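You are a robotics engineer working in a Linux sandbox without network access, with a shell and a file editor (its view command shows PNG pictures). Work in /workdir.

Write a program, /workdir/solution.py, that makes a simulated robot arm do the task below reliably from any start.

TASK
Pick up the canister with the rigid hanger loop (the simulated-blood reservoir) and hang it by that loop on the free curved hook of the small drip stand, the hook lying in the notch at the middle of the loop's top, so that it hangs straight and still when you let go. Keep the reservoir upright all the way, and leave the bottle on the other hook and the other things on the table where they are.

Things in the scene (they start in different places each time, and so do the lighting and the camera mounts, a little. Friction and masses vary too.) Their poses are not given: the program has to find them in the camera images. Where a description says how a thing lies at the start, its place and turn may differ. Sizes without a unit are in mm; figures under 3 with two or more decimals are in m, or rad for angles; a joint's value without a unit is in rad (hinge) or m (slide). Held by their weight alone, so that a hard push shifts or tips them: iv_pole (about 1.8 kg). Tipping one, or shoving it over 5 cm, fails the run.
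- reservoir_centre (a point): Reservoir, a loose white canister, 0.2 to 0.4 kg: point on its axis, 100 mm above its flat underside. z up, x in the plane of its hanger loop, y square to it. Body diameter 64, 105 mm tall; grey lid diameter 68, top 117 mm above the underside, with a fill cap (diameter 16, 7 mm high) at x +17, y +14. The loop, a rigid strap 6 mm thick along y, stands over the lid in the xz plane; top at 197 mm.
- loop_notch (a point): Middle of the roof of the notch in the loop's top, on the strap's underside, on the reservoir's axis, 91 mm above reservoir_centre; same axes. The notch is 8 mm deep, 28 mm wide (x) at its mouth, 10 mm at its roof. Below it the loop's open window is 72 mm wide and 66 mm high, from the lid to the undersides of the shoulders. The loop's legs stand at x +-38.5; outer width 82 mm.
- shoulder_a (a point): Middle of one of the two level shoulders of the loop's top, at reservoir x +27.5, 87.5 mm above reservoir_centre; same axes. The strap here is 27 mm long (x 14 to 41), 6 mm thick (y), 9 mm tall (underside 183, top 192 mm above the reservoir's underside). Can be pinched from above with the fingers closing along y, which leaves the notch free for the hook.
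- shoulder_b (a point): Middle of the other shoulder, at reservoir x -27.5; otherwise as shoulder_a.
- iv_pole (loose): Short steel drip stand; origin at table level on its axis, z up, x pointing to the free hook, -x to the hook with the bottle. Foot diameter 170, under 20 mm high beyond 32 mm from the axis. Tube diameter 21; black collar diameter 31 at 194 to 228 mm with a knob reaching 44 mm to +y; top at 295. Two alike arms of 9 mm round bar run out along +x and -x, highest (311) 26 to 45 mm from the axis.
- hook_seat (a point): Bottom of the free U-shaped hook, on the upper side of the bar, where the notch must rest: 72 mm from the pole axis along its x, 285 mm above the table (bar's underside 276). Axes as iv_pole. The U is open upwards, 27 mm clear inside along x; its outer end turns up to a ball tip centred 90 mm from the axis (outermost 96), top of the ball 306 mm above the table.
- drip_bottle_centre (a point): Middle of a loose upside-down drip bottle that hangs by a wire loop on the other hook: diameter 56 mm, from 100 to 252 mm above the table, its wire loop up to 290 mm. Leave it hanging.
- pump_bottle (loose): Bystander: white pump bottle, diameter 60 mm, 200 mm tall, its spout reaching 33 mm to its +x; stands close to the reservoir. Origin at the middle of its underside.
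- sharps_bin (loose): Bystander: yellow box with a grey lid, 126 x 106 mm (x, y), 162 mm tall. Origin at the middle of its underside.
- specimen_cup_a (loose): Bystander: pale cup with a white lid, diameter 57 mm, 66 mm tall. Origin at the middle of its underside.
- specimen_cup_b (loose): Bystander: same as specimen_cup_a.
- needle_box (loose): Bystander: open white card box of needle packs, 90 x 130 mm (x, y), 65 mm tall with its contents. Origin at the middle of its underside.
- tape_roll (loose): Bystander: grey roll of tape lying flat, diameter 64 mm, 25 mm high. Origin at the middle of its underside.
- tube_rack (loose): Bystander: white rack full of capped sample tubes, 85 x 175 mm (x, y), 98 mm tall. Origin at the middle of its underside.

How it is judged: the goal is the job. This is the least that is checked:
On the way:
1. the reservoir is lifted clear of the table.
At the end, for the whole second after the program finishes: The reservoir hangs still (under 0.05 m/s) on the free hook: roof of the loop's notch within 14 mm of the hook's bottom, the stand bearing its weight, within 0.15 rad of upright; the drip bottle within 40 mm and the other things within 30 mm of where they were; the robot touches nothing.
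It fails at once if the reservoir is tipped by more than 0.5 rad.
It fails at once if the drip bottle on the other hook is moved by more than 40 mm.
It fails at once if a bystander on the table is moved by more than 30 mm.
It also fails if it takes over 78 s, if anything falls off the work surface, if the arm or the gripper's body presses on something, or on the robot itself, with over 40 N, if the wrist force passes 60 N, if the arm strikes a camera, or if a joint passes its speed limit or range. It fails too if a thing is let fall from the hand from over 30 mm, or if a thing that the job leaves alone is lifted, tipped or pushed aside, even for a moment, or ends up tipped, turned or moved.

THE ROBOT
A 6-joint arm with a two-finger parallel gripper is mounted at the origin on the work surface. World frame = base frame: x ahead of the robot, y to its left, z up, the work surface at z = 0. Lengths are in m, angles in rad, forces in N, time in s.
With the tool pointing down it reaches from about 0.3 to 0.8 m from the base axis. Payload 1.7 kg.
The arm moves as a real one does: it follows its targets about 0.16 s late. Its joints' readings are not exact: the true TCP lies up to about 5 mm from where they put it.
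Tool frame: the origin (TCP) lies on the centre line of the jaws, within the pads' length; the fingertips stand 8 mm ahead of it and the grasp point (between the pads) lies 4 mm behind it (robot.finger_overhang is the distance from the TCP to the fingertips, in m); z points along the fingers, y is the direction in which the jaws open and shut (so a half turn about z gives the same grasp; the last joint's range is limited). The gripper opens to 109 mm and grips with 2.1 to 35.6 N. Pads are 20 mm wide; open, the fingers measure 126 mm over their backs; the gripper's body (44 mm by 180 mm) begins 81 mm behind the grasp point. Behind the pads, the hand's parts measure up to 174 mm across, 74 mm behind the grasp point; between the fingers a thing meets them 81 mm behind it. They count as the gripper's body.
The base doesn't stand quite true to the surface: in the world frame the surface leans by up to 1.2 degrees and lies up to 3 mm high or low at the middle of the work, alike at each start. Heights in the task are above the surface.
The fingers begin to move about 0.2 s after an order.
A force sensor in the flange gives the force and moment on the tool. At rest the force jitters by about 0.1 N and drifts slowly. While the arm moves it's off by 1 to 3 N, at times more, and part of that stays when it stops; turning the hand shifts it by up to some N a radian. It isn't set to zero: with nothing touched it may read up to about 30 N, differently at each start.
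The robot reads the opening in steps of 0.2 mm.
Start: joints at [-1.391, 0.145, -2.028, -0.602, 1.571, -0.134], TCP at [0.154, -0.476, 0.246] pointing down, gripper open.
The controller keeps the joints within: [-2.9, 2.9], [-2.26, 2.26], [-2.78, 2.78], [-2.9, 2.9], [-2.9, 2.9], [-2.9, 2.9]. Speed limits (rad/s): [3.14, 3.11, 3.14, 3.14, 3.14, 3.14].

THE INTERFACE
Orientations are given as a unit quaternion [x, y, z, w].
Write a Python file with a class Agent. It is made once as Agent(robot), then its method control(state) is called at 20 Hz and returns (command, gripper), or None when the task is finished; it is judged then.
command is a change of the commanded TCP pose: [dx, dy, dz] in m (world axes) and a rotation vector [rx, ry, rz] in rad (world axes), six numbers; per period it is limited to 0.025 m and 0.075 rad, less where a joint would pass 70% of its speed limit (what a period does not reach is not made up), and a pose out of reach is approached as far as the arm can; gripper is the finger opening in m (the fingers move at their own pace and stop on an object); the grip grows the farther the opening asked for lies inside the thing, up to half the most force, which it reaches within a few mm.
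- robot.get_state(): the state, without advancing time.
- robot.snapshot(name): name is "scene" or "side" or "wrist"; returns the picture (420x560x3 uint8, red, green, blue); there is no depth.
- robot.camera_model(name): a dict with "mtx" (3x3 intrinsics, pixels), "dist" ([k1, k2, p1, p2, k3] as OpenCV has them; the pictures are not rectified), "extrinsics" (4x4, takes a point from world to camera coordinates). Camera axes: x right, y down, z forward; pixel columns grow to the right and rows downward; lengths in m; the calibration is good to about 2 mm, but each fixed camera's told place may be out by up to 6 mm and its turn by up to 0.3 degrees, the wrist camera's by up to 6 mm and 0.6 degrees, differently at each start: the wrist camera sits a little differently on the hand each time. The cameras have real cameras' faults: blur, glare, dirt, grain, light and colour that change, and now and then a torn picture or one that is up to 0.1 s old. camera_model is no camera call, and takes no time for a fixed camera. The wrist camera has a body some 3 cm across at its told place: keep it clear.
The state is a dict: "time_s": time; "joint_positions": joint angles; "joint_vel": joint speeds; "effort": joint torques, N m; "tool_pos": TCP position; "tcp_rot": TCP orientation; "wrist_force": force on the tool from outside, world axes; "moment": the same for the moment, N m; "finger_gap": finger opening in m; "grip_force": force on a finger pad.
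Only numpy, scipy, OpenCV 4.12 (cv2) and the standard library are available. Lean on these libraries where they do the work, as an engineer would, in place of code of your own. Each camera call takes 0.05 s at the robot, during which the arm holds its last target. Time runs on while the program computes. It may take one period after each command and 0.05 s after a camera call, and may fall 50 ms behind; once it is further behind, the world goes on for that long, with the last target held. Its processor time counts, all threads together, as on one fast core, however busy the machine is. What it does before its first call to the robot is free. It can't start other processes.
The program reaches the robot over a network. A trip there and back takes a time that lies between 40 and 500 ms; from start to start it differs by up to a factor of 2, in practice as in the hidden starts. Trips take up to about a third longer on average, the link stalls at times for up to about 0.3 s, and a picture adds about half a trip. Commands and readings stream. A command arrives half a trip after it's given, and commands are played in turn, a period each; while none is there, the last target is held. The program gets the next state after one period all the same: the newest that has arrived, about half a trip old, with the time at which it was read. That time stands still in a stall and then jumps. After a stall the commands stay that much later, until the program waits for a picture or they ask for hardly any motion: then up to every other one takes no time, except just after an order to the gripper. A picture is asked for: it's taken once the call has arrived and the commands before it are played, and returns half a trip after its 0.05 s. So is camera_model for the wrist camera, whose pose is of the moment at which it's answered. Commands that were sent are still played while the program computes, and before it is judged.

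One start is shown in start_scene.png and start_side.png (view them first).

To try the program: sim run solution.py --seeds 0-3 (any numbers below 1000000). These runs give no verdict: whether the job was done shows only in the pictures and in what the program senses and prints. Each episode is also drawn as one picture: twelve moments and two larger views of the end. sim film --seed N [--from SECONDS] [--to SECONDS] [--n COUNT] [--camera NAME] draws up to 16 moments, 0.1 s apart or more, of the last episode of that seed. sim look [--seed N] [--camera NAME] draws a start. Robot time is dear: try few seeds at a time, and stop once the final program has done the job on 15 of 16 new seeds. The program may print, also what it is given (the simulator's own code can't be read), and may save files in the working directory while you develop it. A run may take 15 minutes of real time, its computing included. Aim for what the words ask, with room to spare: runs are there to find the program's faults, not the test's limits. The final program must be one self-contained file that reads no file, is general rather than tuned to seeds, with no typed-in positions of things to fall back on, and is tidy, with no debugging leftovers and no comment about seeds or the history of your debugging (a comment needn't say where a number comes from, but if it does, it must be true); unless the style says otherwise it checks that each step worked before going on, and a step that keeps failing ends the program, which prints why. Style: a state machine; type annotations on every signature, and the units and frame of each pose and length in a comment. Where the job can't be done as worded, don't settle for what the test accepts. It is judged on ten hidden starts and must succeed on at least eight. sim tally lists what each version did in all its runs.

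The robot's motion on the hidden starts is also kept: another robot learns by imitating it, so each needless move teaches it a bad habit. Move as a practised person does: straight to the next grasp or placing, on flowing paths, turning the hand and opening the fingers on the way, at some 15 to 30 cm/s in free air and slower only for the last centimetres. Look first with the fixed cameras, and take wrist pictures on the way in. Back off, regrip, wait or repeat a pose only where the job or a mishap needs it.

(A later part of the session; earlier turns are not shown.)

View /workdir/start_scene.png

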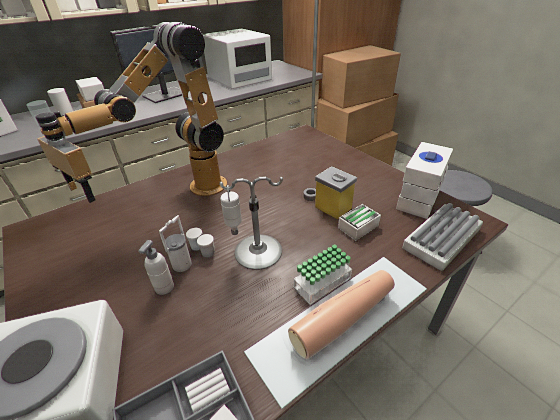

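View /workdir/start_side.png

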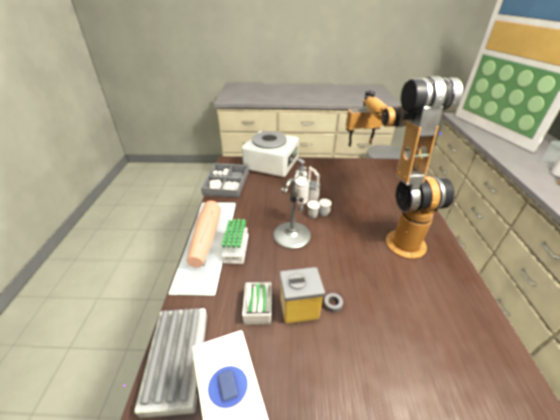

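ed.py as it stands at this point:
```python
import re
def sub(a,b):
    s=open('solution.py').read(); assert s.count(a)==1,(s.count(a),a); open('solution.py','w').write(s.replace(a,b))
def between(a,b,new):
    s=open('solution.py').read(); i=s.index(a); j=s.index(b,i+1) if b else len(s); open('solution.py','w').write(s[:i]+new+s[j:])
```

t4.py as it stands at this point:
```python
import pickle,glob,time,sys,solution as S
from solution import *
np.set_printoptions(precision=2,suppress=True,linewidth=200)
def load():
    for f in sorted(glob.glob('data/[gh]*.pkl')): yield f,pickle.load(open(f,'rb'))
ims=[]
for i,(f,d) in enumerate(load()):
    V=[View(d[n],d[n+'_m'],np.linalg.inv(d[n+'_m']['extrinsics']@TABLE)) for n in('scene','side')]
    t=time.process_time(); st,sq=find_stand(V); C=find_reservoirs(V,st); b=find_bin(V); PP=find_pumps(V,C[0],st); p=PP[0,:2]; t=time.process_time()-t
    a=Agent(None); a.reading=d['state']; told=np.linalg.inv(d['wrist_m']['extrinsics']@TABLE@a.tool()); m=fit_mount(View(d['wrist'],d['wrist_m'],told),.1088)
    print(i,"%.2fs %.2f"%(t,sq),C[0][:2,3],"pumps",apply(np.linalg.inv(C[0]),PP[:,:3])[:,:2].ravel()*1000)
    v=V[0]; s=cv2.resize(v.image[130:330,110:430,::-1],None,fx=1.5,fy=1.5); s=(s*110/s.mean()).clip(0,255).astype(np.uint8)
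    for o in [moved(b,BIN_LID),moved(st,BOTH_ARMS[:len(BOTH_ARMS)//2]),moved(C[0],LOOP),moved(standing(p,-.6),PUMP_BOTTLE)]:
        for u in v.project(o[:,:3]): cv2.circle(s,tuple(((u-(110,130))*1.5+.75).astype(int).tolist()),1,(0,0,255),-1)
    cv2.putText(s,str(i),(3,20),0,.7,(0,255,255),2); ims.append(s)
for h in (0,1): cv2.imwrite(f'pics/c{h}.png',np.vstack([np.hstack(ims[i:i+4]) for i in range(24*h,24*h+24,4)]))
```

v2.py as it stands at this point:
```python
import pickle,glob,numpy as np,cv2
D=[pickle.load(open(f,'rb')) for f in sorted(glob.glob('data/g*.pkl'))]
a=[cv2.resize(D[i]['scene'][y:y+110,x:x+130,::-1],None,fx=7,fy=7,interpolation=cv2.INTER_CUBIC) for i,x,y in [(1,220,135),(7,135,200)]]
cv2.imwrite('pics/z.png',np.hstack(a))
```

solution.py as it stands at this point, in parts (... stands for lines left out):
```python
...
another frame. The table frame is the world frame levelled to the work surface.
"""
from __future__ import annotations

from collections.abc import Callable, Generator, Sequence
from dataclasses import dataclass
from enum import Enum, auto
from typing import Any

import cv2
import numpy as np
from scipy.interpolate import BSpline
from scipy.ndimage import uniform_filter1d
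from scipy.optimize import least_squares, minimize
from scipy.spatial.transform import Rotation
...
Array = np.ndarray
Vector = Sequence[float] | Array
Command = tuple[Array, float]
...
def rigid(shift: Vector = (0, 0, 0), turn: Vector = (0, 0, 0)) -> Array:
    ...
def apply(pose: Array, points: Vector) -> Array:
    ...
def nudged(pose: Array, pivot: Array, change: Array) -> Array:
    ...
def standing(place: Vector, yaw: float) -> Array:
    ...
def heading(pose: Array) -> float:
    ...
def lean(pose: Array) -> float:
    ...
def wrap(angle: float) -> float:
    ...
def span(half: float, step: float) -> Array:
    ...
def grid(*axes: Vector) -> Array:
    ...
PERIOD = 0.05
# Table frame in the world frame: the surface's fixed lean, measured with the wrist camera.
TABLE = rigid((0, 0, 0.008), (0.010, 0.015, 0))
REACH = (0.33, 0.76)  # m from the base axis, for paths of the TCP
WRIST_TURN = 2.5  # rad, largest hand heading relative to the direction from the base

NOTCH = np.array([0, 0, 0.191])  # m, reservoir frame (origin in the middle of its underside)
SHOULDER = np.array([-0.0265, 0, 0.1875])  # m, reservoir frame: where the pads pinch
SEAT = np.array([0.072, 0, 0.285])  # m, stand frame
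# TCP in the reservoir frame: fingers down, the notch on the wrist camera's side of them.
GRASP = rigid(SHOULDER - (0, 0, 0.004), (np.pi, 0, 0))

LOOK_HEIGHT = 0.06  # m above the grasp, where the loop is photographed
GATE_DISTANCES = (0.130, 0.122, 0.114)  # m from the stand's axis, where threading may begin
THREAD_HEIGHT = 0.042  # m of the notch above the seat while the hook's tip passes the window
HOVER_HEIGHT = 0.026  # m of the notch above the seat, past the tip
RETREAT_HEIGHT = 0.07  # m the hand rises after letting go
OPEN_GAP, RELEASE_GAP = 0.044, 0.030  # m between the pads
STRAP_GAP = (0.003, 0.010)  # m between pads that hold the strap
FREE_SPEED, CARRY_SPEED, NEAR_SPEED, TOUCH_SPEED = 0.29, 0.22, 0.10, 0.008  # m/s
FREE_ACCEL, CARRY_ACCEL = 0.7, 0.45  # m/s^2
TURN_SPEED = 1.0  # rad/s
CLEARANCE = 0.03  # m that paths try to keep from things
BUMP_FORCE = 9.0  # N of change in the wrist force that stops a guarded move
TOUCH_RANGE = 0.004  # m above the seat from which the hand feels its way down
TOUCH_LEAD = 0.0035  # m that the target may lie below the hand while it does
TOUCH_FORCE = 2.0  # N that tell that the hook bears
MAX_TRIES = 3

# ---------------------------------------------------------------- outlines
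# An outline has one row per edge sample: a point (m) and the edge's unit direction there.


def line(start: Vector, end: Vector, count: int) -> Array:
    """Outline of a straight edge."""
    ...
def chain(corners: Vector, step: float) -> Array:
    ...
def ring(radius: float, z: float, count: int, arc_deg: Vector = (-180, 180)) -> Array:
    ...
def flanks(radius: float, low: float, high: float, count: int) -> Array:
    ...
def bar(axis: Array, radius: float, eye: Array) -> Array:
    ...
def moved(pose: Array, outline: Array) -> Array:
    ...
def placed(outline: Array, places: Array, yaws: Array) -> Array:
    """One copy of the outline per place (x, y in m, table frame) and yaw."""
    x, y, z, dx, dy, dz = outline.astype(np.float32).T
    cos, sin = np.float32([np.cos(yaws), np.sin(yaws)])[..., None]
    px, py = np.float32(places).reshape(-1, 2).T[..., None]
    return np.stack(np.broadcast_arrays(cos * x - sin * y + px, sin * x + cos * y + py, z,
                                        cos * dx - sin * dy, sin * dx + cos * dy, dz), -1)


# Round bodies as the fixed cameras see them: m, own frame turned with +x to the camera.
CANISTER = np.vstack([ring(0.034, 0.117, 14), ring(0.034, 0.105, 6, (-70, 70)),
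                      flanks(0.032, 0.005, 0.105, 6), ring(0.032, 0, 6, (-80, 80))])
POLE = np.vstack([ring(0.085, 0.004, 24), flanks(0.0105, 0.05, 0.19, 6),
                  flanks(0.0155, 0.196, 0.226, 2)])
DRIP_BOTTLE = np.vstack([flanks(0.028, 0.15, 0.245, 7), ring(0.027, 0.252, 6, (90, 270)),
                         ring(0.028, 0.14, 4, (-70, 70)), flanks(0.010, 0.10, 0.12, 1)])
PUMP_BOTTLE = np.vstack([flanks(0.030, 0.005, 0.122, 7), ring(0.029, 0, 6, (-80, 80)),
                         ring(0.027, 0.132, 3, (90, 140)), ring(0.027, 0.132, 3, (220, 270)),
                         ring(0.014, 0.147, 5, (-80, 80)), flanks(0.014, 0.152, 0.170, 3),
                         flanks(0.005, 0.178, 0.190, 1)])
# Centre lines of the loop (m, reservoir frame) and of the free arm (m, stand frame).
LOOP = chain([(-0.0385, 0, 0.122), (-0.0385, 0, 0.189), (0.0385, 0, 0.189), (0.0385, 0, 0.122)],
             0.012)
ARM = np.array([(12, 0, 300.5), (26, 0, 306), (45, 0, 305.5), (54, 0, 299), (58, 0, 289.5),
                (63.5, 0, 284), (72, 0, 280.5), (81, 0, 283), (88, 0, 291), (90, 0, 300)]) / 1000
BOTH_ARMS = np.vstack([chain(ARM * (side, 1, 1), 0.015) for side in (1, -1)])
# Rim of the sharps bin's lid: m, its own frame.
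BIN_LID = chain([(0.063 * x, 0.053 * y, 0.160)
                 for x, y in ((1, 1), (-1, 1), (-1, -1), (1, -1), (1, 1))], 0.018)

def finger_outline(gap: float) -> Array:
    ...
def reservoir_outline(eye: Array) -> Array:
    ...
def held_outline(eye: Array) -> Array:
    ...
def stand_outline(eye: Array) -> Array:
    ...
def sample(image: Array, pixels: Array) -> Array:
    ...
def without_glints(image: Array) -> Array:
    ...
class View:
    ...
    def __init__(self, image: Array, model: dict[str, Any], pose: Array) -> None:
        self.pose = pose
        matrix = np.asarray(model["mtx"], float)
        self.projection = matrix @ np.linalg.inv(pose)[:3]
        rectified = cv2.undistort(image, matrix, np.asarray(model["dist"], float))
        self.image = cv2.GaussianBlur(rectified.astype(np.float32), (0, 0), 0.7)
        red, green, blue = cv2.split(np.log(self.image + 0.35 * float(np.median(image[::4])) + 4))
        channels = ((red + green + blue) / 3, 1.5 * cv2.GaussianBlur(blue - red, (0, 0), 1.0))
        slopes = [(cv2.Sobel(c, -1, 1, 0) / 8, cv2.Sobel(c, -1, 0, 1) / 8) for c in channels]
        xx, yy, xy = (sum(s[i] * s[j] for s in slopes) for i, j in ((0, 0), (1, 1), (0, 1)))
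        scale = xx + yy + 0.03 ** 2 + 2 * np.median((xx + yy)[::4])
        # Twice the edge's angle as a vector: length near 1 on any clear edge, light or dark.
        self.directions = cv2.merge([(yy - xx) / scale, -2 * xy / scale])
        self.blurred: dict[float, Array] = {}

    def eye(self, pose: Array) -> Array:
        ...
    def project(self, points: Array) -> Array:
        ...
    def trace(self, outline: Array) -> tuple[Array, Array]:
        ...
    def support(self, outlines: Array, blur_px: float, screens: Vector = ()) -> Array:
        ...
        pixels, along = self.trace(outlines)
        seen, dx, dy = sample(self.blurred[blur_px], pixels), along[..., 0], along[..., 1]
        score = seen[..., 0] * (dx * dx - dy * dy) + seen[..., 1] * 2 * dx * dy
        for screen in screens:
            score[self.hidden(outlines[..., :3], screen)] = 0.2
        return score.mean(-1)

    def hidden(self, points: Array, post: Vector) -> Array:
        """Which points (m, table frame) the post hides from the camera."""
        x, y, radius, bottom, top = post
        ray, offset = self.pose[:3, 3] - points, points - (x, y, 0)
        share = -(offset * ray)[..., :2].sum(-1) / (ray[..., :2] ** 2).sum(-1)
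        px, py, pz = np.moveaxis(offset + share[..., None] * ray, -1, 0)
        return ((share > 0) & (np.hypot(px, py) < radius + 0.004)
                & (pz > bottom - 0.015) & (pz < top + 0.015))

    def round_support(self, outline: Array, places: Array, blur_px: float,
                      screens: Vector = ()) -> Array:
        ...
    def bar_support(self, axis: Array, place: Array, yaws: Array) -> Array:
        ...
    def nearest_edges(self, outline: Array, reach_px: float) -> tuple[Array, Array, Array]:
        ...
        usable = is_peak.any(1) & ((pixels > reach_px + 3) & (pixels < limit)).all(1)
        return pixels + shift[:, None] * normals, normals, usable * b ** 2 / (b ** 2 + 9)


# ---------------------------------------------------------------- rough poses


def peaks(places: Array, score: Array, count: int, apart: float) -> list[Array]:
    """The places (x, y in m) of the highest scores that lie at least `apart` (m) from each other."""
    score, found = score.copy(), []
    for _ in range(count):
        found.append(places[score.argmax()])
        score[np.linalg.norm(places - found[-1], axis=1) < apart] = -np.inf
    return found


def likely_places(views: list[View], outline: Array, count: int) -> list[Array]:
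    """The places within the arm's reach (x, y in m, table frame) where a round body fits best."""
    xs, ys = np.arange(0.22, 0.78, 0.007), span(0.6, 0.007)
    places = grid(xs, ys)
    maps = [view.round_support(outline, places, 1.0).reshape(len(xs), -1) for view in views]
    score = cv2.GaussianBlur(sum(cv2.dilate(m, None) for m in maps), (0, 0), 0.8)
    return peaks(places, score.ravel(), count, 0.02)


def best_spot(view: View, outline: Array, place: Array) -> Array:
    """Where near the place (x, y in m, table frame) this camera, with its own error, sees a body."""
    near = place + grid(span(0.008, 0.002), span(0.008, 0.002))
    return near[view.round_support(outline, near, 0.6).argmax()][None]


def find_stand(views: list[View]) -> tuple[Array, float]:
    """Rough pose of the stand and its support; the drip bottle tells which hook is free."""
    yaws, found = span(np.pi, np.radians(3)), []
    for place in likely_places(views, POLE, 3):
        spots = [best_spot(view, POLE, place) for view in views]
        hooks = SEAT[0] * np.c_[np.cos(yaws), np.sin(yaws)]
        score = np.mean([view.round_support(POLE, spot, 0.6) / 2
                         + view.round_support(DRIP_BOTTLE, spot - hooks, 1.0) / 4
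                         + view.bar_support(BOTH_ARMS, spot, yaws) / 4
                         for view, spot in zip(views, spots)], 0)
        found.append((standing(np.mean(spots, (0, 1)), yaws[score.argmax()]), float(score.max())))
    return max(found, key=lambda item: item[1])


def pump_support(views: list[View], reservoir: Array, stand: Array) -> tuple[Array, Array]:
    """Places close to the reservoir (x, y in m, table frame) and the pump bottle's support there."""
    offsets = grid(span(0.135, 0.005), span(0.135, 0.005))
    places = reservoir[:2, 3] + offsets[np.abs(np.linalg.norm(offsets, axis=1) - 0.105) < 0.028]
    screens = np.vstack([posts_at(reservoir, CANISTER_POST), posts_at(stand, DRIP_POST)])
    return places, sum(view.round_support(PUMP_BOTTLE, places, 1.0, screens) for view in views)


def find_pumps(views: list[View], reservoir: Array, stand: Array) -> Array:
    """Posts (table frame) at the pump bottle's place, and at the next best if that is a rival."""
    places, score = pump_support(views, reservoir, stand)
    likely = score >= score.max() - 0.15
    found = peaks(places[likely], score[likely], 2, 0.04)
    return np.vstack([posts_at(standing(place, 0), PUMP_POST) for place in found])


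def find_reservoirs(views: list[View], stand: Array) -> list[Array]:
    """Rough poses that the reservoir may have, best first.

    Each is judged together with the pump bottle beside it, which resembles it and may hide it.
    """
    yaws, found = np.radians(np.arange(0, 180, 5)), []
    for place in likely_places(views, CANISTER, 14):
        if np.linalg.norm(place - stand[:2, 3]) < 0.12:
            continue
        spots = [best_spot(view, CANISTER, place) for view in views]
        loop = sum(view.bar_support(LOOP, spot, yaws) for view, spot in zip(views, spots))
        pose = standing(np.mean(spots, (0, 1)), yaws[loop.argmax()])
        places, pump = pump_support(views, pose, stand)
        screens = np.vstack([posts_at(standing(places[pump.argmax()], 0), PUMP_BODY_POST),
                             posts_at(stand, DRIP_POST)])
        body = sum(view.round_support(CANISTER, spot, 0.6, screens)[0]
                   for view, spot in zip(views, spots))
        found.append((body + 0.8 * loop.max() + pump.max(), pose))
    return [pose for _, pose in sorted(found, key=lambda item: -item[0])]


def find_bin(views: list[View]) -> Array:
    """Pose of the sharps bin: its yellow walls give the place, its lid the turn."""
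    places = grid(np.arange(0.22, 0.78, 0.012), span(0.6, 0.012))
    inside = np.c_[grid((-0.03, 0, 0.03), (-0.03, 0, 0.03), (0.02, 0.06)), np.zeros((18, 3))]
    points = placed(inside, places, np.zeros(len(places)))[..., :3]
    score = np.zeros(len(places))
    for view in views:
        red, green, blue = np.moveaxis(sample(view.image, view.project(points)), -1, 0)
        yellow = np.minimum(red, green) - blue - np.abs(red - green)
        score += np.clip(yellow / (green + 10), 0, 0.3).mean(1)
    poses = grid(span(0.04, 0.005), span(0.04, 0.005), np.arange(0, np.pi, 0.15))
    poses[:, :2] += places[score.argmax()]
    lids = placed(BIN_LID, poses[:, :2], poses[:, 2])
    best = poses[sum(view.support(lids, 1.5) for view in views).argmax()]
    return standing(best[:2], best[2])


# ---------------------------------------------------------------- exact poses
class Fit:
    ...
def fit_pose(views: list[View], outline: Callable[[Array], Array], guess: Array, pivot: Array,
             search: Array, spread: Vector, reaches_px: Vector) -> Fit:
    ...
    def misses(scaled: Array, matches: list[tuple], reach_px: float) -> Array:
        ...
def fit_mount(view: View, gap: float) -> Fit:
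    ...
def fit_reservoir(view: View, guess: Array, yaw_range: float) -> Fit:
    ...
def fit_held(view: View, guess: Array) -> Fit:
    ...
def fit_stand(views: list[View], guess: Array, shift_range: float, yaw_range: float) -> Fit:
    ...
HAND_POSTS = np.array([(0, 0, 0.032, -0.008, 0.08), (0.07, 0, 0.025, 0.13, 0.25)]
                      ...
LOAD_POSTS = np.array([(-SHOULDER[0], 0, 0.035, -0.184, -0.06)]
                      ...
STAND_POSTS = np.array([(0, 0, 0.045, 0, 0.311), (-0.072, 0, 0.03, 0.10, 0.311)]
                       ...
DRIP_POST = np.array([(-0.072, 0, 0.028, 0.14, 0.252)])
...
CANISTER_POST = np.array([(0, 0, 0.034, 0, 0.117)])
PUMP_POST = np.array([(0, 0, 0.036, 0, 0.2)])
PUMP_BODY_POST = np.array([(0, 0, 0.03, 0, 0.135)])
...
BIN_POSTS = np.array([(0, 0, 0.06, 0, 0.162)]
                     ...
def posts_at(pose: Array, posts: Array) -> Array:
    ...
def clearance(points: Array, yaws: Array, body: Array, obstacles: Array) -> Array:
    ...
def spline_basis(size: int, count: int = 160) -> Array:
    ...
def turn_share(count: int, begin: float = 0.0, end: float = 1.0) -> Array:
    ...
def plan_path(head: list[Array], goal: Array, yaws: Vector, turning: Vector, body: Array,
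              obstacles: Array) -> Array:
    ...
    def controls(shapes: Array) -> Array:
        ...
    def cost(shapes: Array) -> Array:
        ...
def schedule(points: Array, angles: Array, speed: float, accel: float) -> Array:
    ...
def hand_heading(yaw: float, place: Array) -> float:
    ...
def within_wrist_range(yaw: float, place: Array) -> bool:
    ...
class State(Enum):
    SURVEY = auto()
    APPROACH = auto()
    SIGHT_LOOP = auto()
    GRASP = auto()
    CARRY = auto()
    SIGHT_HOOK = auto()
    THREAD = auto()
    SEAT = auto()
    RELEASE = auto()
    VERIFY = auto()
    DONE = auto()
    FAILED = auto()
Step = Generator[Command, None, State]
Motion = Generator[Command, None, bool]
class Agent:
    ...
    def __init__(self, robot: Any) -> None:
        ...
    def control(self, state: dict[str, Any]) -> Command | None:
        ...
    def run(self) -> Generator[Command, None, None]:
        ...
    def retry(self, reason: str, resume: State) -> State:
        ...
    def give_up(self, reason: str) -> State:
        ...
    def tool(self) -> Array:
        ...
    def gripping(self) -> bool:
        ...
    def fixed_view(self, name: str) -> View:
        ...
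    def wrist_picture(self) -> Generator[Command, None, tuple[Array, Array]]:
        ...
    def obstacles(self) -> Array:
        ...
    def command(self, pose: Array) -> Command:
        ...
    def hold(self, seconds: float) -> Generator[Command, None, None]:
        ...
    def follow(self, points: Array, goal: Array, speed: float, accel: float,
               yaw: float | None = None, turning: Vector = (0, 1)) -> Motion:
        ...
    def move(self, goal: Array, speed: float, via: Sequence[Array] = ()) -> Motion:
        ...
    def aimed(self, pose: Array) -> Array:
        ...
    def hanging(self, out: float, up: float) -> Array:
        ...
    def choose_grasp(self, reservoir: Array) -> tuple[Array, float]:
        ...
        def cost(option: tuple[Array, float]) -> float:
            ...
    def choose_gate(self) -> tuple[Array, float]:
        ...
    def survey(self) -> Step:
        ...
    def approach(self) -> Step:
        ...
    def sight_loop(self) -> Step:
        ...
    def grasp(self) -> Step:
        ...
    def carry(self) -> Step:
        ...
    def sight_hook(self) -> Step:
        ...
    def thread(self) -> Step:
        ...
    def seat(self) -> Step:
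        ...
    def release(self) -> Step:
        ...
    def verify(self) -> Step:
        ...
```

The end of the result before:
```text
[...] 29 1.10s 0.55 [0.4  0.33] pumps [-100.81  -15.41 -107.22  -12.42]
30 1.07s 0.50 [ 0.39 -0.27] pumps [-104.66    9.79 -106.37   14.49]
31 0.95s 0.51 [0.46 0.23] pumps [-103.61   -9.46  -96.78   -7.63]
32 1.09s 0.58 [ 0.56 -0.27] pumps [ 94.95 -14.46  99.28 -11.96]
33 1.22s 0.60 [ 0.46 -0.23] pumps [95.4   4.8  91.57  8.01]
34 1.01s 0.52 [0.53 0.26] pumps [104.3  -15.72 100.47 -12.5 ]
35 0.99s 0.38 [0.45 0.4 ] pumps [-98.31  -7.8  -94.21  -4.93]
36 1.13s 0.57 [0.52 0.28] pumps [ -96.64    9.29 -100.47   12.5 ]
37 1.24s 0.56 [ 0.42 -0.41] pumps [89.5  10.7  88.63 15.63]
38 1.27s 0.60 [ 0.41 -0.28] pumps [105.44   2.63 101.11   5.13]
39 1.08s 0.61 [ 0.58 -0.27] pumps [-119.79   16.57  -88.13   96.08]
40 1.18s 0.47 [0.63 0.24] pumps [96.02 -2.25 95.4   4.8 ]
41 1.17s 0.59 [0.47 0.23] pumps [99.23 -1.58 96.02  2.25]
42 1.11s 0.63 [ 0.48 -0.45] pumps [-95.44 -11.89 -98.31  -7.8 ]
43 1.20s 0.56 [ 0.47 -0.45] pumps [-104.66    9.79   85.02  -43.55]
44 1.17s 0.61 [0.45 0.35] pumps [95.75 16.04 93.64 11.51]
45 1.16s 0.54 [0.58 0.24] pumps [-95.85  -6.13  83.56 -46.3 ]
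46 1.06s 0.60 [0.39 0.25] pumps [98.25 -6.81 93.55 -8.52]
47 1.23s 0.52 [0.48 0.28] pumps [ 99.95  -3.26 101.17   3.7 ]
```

```bash
cd /workdir; cat > t6.py <<'E'
import pickle,glob,sys
from solution import *
np.set_printoptions(precision=3,suppress=True)
D=[pickle.load(open(f,'rb')) for f in sorted(glob.glob('data/[gh]*.pkl'))]
rows=[]
for i in map(int,sys.argv[1:]):
    d=D[i];V=[View(d[n],d[n+'_m'],np.linalg.inv(d[n+'_m']['extrinsics']@TABLE)) for n in('scene','side')]
    st=find_stand(V)[0]; C=find_reservoirs(V,st); print(i,[(c[:2,3],round(np.degrees(heading(c)))) for c in C[:7]]); r=[]
    for v in V:
        c=v.project(np.array([[.5,-.33,.1]]))[0].astype(int)-60
        for k in(0,1):
            im=cv2.resize(v.image[c[1]:c[1]+120,c[0]:c[0]+120,::-1],None,fx=4,fy=4,interpolation=cv2.INTER_CUBIC); im=(im*110/im.mean()).clip(0,255).astype(np.uint8)
            if k:
              for j,p in enumerate(C): cv2.putText(im,str(j),tuple(((v.project(apply(p,[(0,0,.117)]))[0]-c)*4+(-5,5)).astype(int).tolist()),0,.6,(0,0,255),2)
            r.append(im)
    rows.append(np.hstack(r))
cv2.imwrite('pics/z.png',np.vstack(rows))
E
OPENBLAS_NUM_THREADS=1 python3 t6.py 12 18 39
```

View /workdir/pics/z.png

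```text
12 [(array([ 0.476, -0.389]), 55), (array([ 0.493, -0.389]), 50), (array([0.663, 0.599]), 50), (array([ 0.466, -0.388]), 80), (array([ 0.642, -0.263]), 150), (array([0.438, 0.37 ]), 150), (array([ 0.486, -0.398]), 45)]
18 [(array([0.653, 0.602]), 50), (array([0.542, 0.326]), 5), (array([ 0.468, -0.308]), 80), (array([0.658, 0.588]), 65), (array([0.67 , 0.343]), 70), (array([0.643, 0.356]), 75), (array([0.67 , 0.364]), 55)]
39 [(array([ 0.577, -0.271]), 15), (array([ 0.592, -0.283]), 20), (array([ 0.564, -0.27 ]), 20), (array([0.666, 0.602]), 45), (array([ 0.593, -0.267]), 175), (array([ 0.611, -0.289]), 20), (array([ 0.448, -0.273]), 40)]
```

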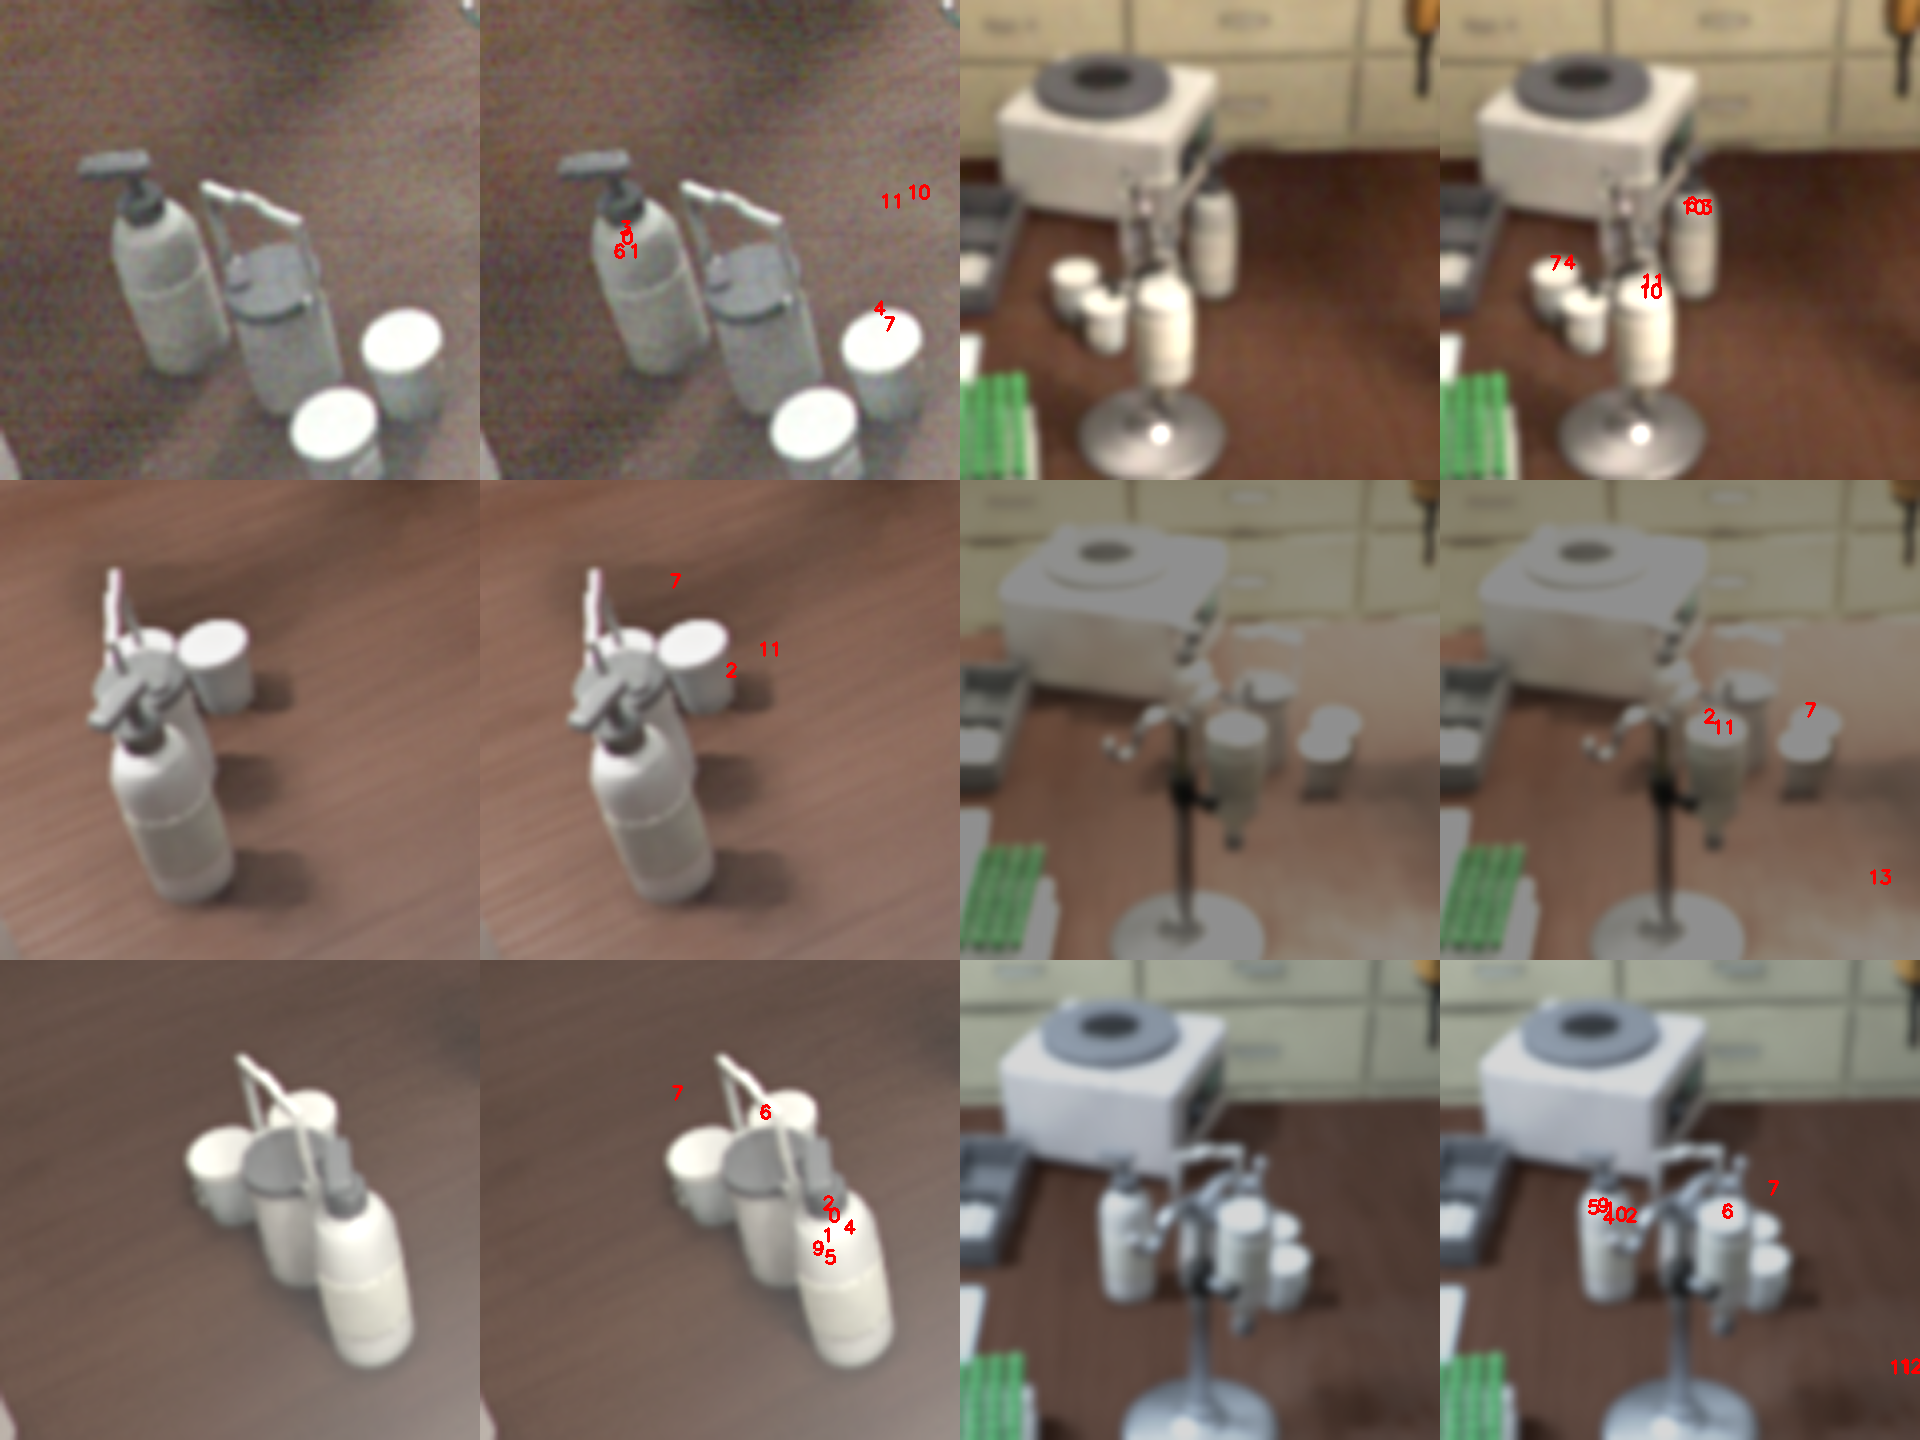

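```bash
cd /workdir; python3 - <<'E'
from ed import *
between("def peaks(","def best_spot",'''def peaks(places: Array, score: Array, count: int, apart: float) -> list[Array]:
    """Up to `count` places (x, y in m) of high score that lie `apart` (m) from each other."""
    found = []
    while len(places) and len(found) < count:
        found.append(places[score.argmax()])
        far = np.linalg.norm(places - found[-1], axis=1) > apart
        places, score = places[far], score[far]
    return found


def around(centre: Vector, near: float, far: float, step: float) -> Array:
    """A grid of places (x, y in m) between two distances from the centre."""
    offsets = grid(span(far, step), span(far, step))
    distance = np.linalg.norm(offsets, axis=1)
    return centre + offsets[(distance >= near) & (distance <= far)]


def workspace(step: float) -> Array:
    """A grid of the places (x, y in m, table frame) ahead of the robot that it can reach."""
    places = around((0, 0), 0.3, 0.8, step)
    return places[places[:, 0] > 0.2]


def likely_places(views: list[View], outline: Array, places: Array, count: int) -> list[Array]:
    """Those of the places (x, y in m, table frame) where a round body fits best."""
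    return peaks(places, sum(view.round_support(outline, places, 1.3) for view in views), count,
                 0.04)


''')
sub("likely_places(views, POLE, 3)","likely_places(views, POLE, workspace(0.008), 3)")
between("def pump_support","def find_bin",'''def pump_support(views: list[View], reservoir: Array, stand: Array) -> tuple[Array, Array]:
    """Places beside the reservoir (x, y in m, table frame) and the pump bottle's support there."""
    places = around(reservoir[:2, 3], *BESIDE, 0.006)
    screens = np.vstack([posts_at(reservoir, CANISTER_POST), posts_at(stand, DRIP_POST)])
    return places, sum(view.round_support(PUMP_BOTTLE, places, 1.0, screens) for view in views)


def find_pumps(views: list[View], reservoir: Array, stand: Array) -> Array:
    """Posts (table frame) at the pump bottle's place, and at the next best if that is a rival."""
    places, score = pump_support(views, reservoir, stand)
    likely = score >= score.max() - 0.15
    return np.vstack([posts_at(standing(place, 0), PUMP_POST)
                      for place in peaks(places[likely], score[likely], 2, 0.04)])


def find_reservoirs(views: list[View], stand: Array) -> list[Array]:
    """Rough poses that the reservoir may have, best first.

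    The pump bottle beside it resembles it and may hide it, so each is also sought from the
    other, and they are judged as a pair.
    """
    def screens(pump: Array) -> Array:
        return np.vstack([posts_at(standing(pump, 0), PUMP_BODY_POST), posts_at(stand, DRIP_POST)])

    free = workspace(0.008)
    free = free[np.linalg.norm(free - stand[:2, 3], axis=1) > 0.11]
    starts = likely_places(views, CANISTER, free, 2)
    for pump in likely_places(views, PUMP_BOTTLE, free, 2):
        places = around(pump, *BESIDE, 0.006)
        body = sum(view.round_support(CANISTER, places, 1.0, screens(pump)) for view in views)
        loop = np.max([sum(view.brightness(placed(LOOP_TOP, places, np.array([yaw])))
                           for view in views) for yaw in np.arange(0, np.pi, 0.2)], 0)
        starts += peaks(places, body + loop, 2, 0.025)

    yaws, found = np.radians(np.arange(0, 180, 5)), []
    for place in starts:
        spots = [best_spot(view, CANISTER, place) for view in views]
        loop = sum(view.bar_support(LOOP, spot, yaws) + view.brightness(placed(LOOP_TOP, spot, yaws))
                   for view, spot in zip(views, spots))
        pose = standing(np.mean(spots, (0, 1)), yaws[loop.argmax()])
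        places, pump = pump_support(views, pose, stand)
        body = sum(view.round_support(CANISTER, spot, 0.6, screens(places[pump.argmax()]))[0]
                   for view, spot in zip(views, spots))
        found.append((body + 0.6 * loop.max() + pump.max(), pose))
    found.sort(key=lambda item: -item[0])
    if DBG: print([(round(float(s),2),p[:2,3].round(2).tolist()) for s,p in found if s==found[0][0] or np.linalg.norm(p[:2,3]-found[0][1][:2,3])>.02][:2],end=' ')
    return [pose for _, pose in found]


''')
sub("MAX_TRIES = 3","MAX_TRIES = 3\nDBG=1")
sub("places = grid(np.arange(0.22, 0.78, 0.012), span(0.6, 0.012))","places = workspace(0.015)")
sub("ARM = np.array","LOOP_TOP = line((-0.041, 0, 0.191), (0.041, 0, 0.191), 8)\nARM = np.array")
sub("SEAT = np.array","BESIDE = (0.075, 0.135)  # m between the axes of the reservoir and the pump bottle\nSEAT = np.array")
sub("        channels = ((red + green + blue) / 3,","        self.light = (red + green + blue) / 3\n        channels = (self.light,")
sub("    def hidden(",'''    def brightness(self, outlines: Array) -> Array:
        """How much each outline lies on a thin bright line, 0 to 1."""
        return sample(self.ridges, self.project(outlines[..., :3])).mean(-1)

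    @cached_property
    def ridges(self) -> Array:
        above = cv2.morphologyEx(self.light, cv2.MORPH_TOPHAT, np.ones((5, 5)))
        return cv2.GaussianBlur(above / (above + 0.15), (0, 0), 0.6)

    def hidden(''')
sub("from typing","from functools import cached_property\nfrom typing")
E
OPENBLAS_NUM_THREADS=1 python3 t4.py
```

```text
[(3.35, [0.53, 0.36]), (3.35, [0.53, 0.36])] 0 0.74s 0.51 [0.53 0.36] pumps [-96.89   3.05]
[(3.22, [0.39, 0.37]), (3.22, [0.39, 0.37])] 1 0.72s 0.64 [0.39 0.37] pumps [96.78 -5.41]
[(2.48, [0.42, -0.26]), (2.48, [0.42, -0.26])] 2 0.73s 0.45 [ 0.42 -0.26] pumps [-96.68   3.59]
[(3.74, [0.44, -0.26]), (3.74, [0.44, -0.26])] 3 0.79s 0.59 [ 0.44 -0.26] pumps [-97.58  12.73]
[(3.34, [0.52, 0.26]), (3.34, [0.52, 0.26])] 4 0.78s 0.50 [0.52 0.26] pumps [-97.2    9.56]
[(2.78, [0.59, -0.23]), (1.99, [0.49, -0.22])] 5 0.71s 0.47 [ 0.59 -0.23] pumps [95.83 13.26]
[(2.45, [0.56, 0.37]), (2.12, [0.5, 0.44])] 6 0.77s 0.57 [0.56 0.37] pumps [97.58  4.28]
[(2.53, [0.53, -0.23]), (1.51, [0.51, 0.34])] 7 0.81s 0.52 [ 0.53 -0.23] pumps [-98.42 -10.28  92.26  27.2 ]
[(2.84, [0.39, 0.24]), (1.18, [0.51, -0.35])] 8 0.82s 0.58 [0.39 0.24] pumps [110.31   0.  ]
[(3.08, [0.51, 0.26]), (3.08, [0.51, 0.26])] 9 0.81s 0.52 [0.51 0.26] pumps [94.87 -0.5 ]
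[(3.43, [0.5, 0.36]), (3.43, [0.5, 0.36])] 10 0.71s 0.50 [0.5  0.36] pumps [102.22  -7.94]
[(3.2, [0.44, 0.26]), (3.2, [0.44, 0.26])] 11 0.72s 0.53 [0.44 0.26] pumps [-94.7   -5.68]
[(2.4, [0.56, -0.33]), (2.4, [0.57, -0.33])] 12 0.73s 0.46 [ 0.56 -0.33] pumps [-99.75  -4.77]
[(2.92, [0.52, 0.28]), (2.92, [0.52, 0.28])] 13 0.80s 0.51 [0.52 0.28] pumps [-103.58   -0.01]
[(3.06, [0.47, -0.35]), (3.06, [0.47, -0.35])] 14 0.73s 0.56 [ 0.47 -0.35] pumps [94.7  -5.68]
[(2.86, [0.47, 0.24]), (2.28, [0.46, 0.25])] 15 0.81s 0.50 [0.47 0.24] pumps [-85.04  -6.38]
[(3.01, [0.59, 0.21]), (1.54, [0.5, 0.05])] 16 0.83s 0.53 [0.59 0.21] pumps [-97.58   4.24]
[(3.2, [0.6, -0.24]), (3.2, [0.6, -0.24])] 17 0.76s 0.56 [ 0.59 -0.24] pumps [ 95.63   8.37 -94.07 -26.3 ]
[(1.92, [0.42, -0.39]), (1.37, [0.54, 0.32])] 18 0.71s 0.59 [ 0.42 -0.39] pumps [-94.28 -19.05  99.77 -47.81]
[(3.09, [0.44, -0.37]), (3.09, [0.44, -0.37])] 19 0.71s 0.59 [ 0.44 -0.37] pumps [-99.75  12.87]
[(2.71, [0.59, -0.22]), (1.91, [0.5, -0.21])] 20 0.77s 0.57 [ 0.59 -0.22] pumps [121.44  23.52]
[(3.01, [0.49, 0.49]), (3.01, [0.49, 0.49])] 21 0.78s 0.59 [0.49 0.49] pumps [113.28 -22.08]
[(2.74, [0.45, -0.24]), (1.74, [0.44, -0.26])] 22 0.78s 0.55 [ 0.45 -0.24] pumps [102.91   8.03]
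[(2.84, [0.37, 0.36]), (1.96, [0.44, 0.29])] 23 0.81s 0.57 [0.37 0.35] pumps [-97.58  -4.24]
[(3.28, [0.61, -0.25]), (3.28, [0.61, -0.25])] 24 0.77s 0.62 [ 0.61 -0.25] pumps [96.78  5.41]
[(1.61, [0.53, 0.35]), (1.45, [0.62, 0.49])] 25 0.77s 0.60 [0.53 0.35] pumps [ 69.51  48.67 115.04  65.01]
[(3.13, [0.55, 0.31]), (3.13, [0.55, 0.31])] 26 0.79s 0.56 [0.55 0.31] pumps [102.05   9.93]
[(4.04, [0.58, 0.36]), (4.04, [0.58, 0.36])] 27 0.77s 0.52 [0.58 0.36] pumps [99.32  0.03]
[(3.2, [0.57, 0.34]), (3.2, [0.57, 0.34])] 28 0.81s 0.54 [0.57 0.34] pumps [-98.94  -1.66]
[(3.63, [0.4, 0.33]), (3.63, [0.4, 0.33])] 29 0.81s 0.55 [0.4  0.33] pumps [-104.06  -12.33]
[(2.87, [0.39, -0.28]), (1.9, [0.39, -0.26])] 30 0.77s 0.49 [ 0.39 -0.28] pumps [-100.99   14.32]
[(2.85, [0.46, 0.23]), (2.85, [0.46, 0.23])] 31 0.90s 0.51 [0.46 0.23] pumps [-102.75   -9.96]
[(2.8, [0.56, -0.27]), (1.39, [0.51, -0.14])] 32 0.85s 0.57 [ 0.56 -0.27] pumps [ 92.35 -15.96]
[(3.21, [0.46, -0.22]), (2.44, [0.44, -0.23])] 33 0.81s 0.60 [ 0.46 -0.22] pumps [98.32 -4.17]
[(2.72, [0.53, 0.26]), (2.72, [0.53, 0.26])] 34 0.79s 0.52 [0.53 0.26] pumps [103.65 -16.48]
[(2.9, [0.45, 0.41]), (1.61, [0.53, 0.34])] 35 0.77s 0.37 [0.45 0.41] pumps [-99.78  -3.95]
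[(3.85, [0.52, 0.28]), (3.85, [0.52, 0.28])] 36 0.70s 0.57 [0.52 0.28] pumps [-97.58  21.21]
[(3.3, [0.42, -0.41]), (3.3, [0.42, -0.41])] 37 0.76s 0.56 [ 0.42 -0.41] pumps [89.67  9.72]
[(3.46, [0.41, -0.28]), (3.46, [0.41, -0.28])] 38 0.79s 0.60 [ 0.41 -0.28] pumps [104.94   1.77]
[(2.82, [0.49, -0.29]), (2.16, [0.46, -0.29])] 39 0.82s 0.61 [ 0.49 -0.29] pumps [102.53  -5.89]
[(3.48, [0.64, 0.24]), (3.48, [0.63, 0.24])] 40 0.71s 0.48 [0.64 0.24] pumps [93.34 -8.49]
[(3.4, [0.47, 0.23]), (3.4, [0.47, 0.23])] 41 0.78s 0.59 [0.47 0.23] pumps [98.32  4.17]
[(3.23, [0.48, -0.45]), (3.23, [0.48, -0.45])] 42 0.83s 0.63 [ 0.48 -0.45] pumps [-96.34  -8.86]
[(2.27, [0.47, -0.45]), (1.24, [0.56, -0.15])] 43 0.76s 0.56 [ 0.47 -0.45] pumps [-104.58    6.63]
[(3.92, [0.45, 0.35]), (3.92, [0.45, 0.35])] 44 0.75s 0.61 [0.45 0.35] pumps [93.51 15.98]
[(2.67, [0.58, 0.25]), (2.67, [0.58, 0.25])] 45 0.81s 0.54 [0.58 0.25] pumps [-90.61  13.37  75.92 -40.21]
[(3.24, [0.38, 0.25]), (3.24, [0.38, 0.25])] 46 0.78s 0.59 [0.39 0.25] pumps [98.94 -8.69]
[(2.78, [0.48, 0.28]), (2.78, [0.48, 0.28])] 47 0.82s 0.52 [0.48 0.28] pumps [103.22  -0.97]
```

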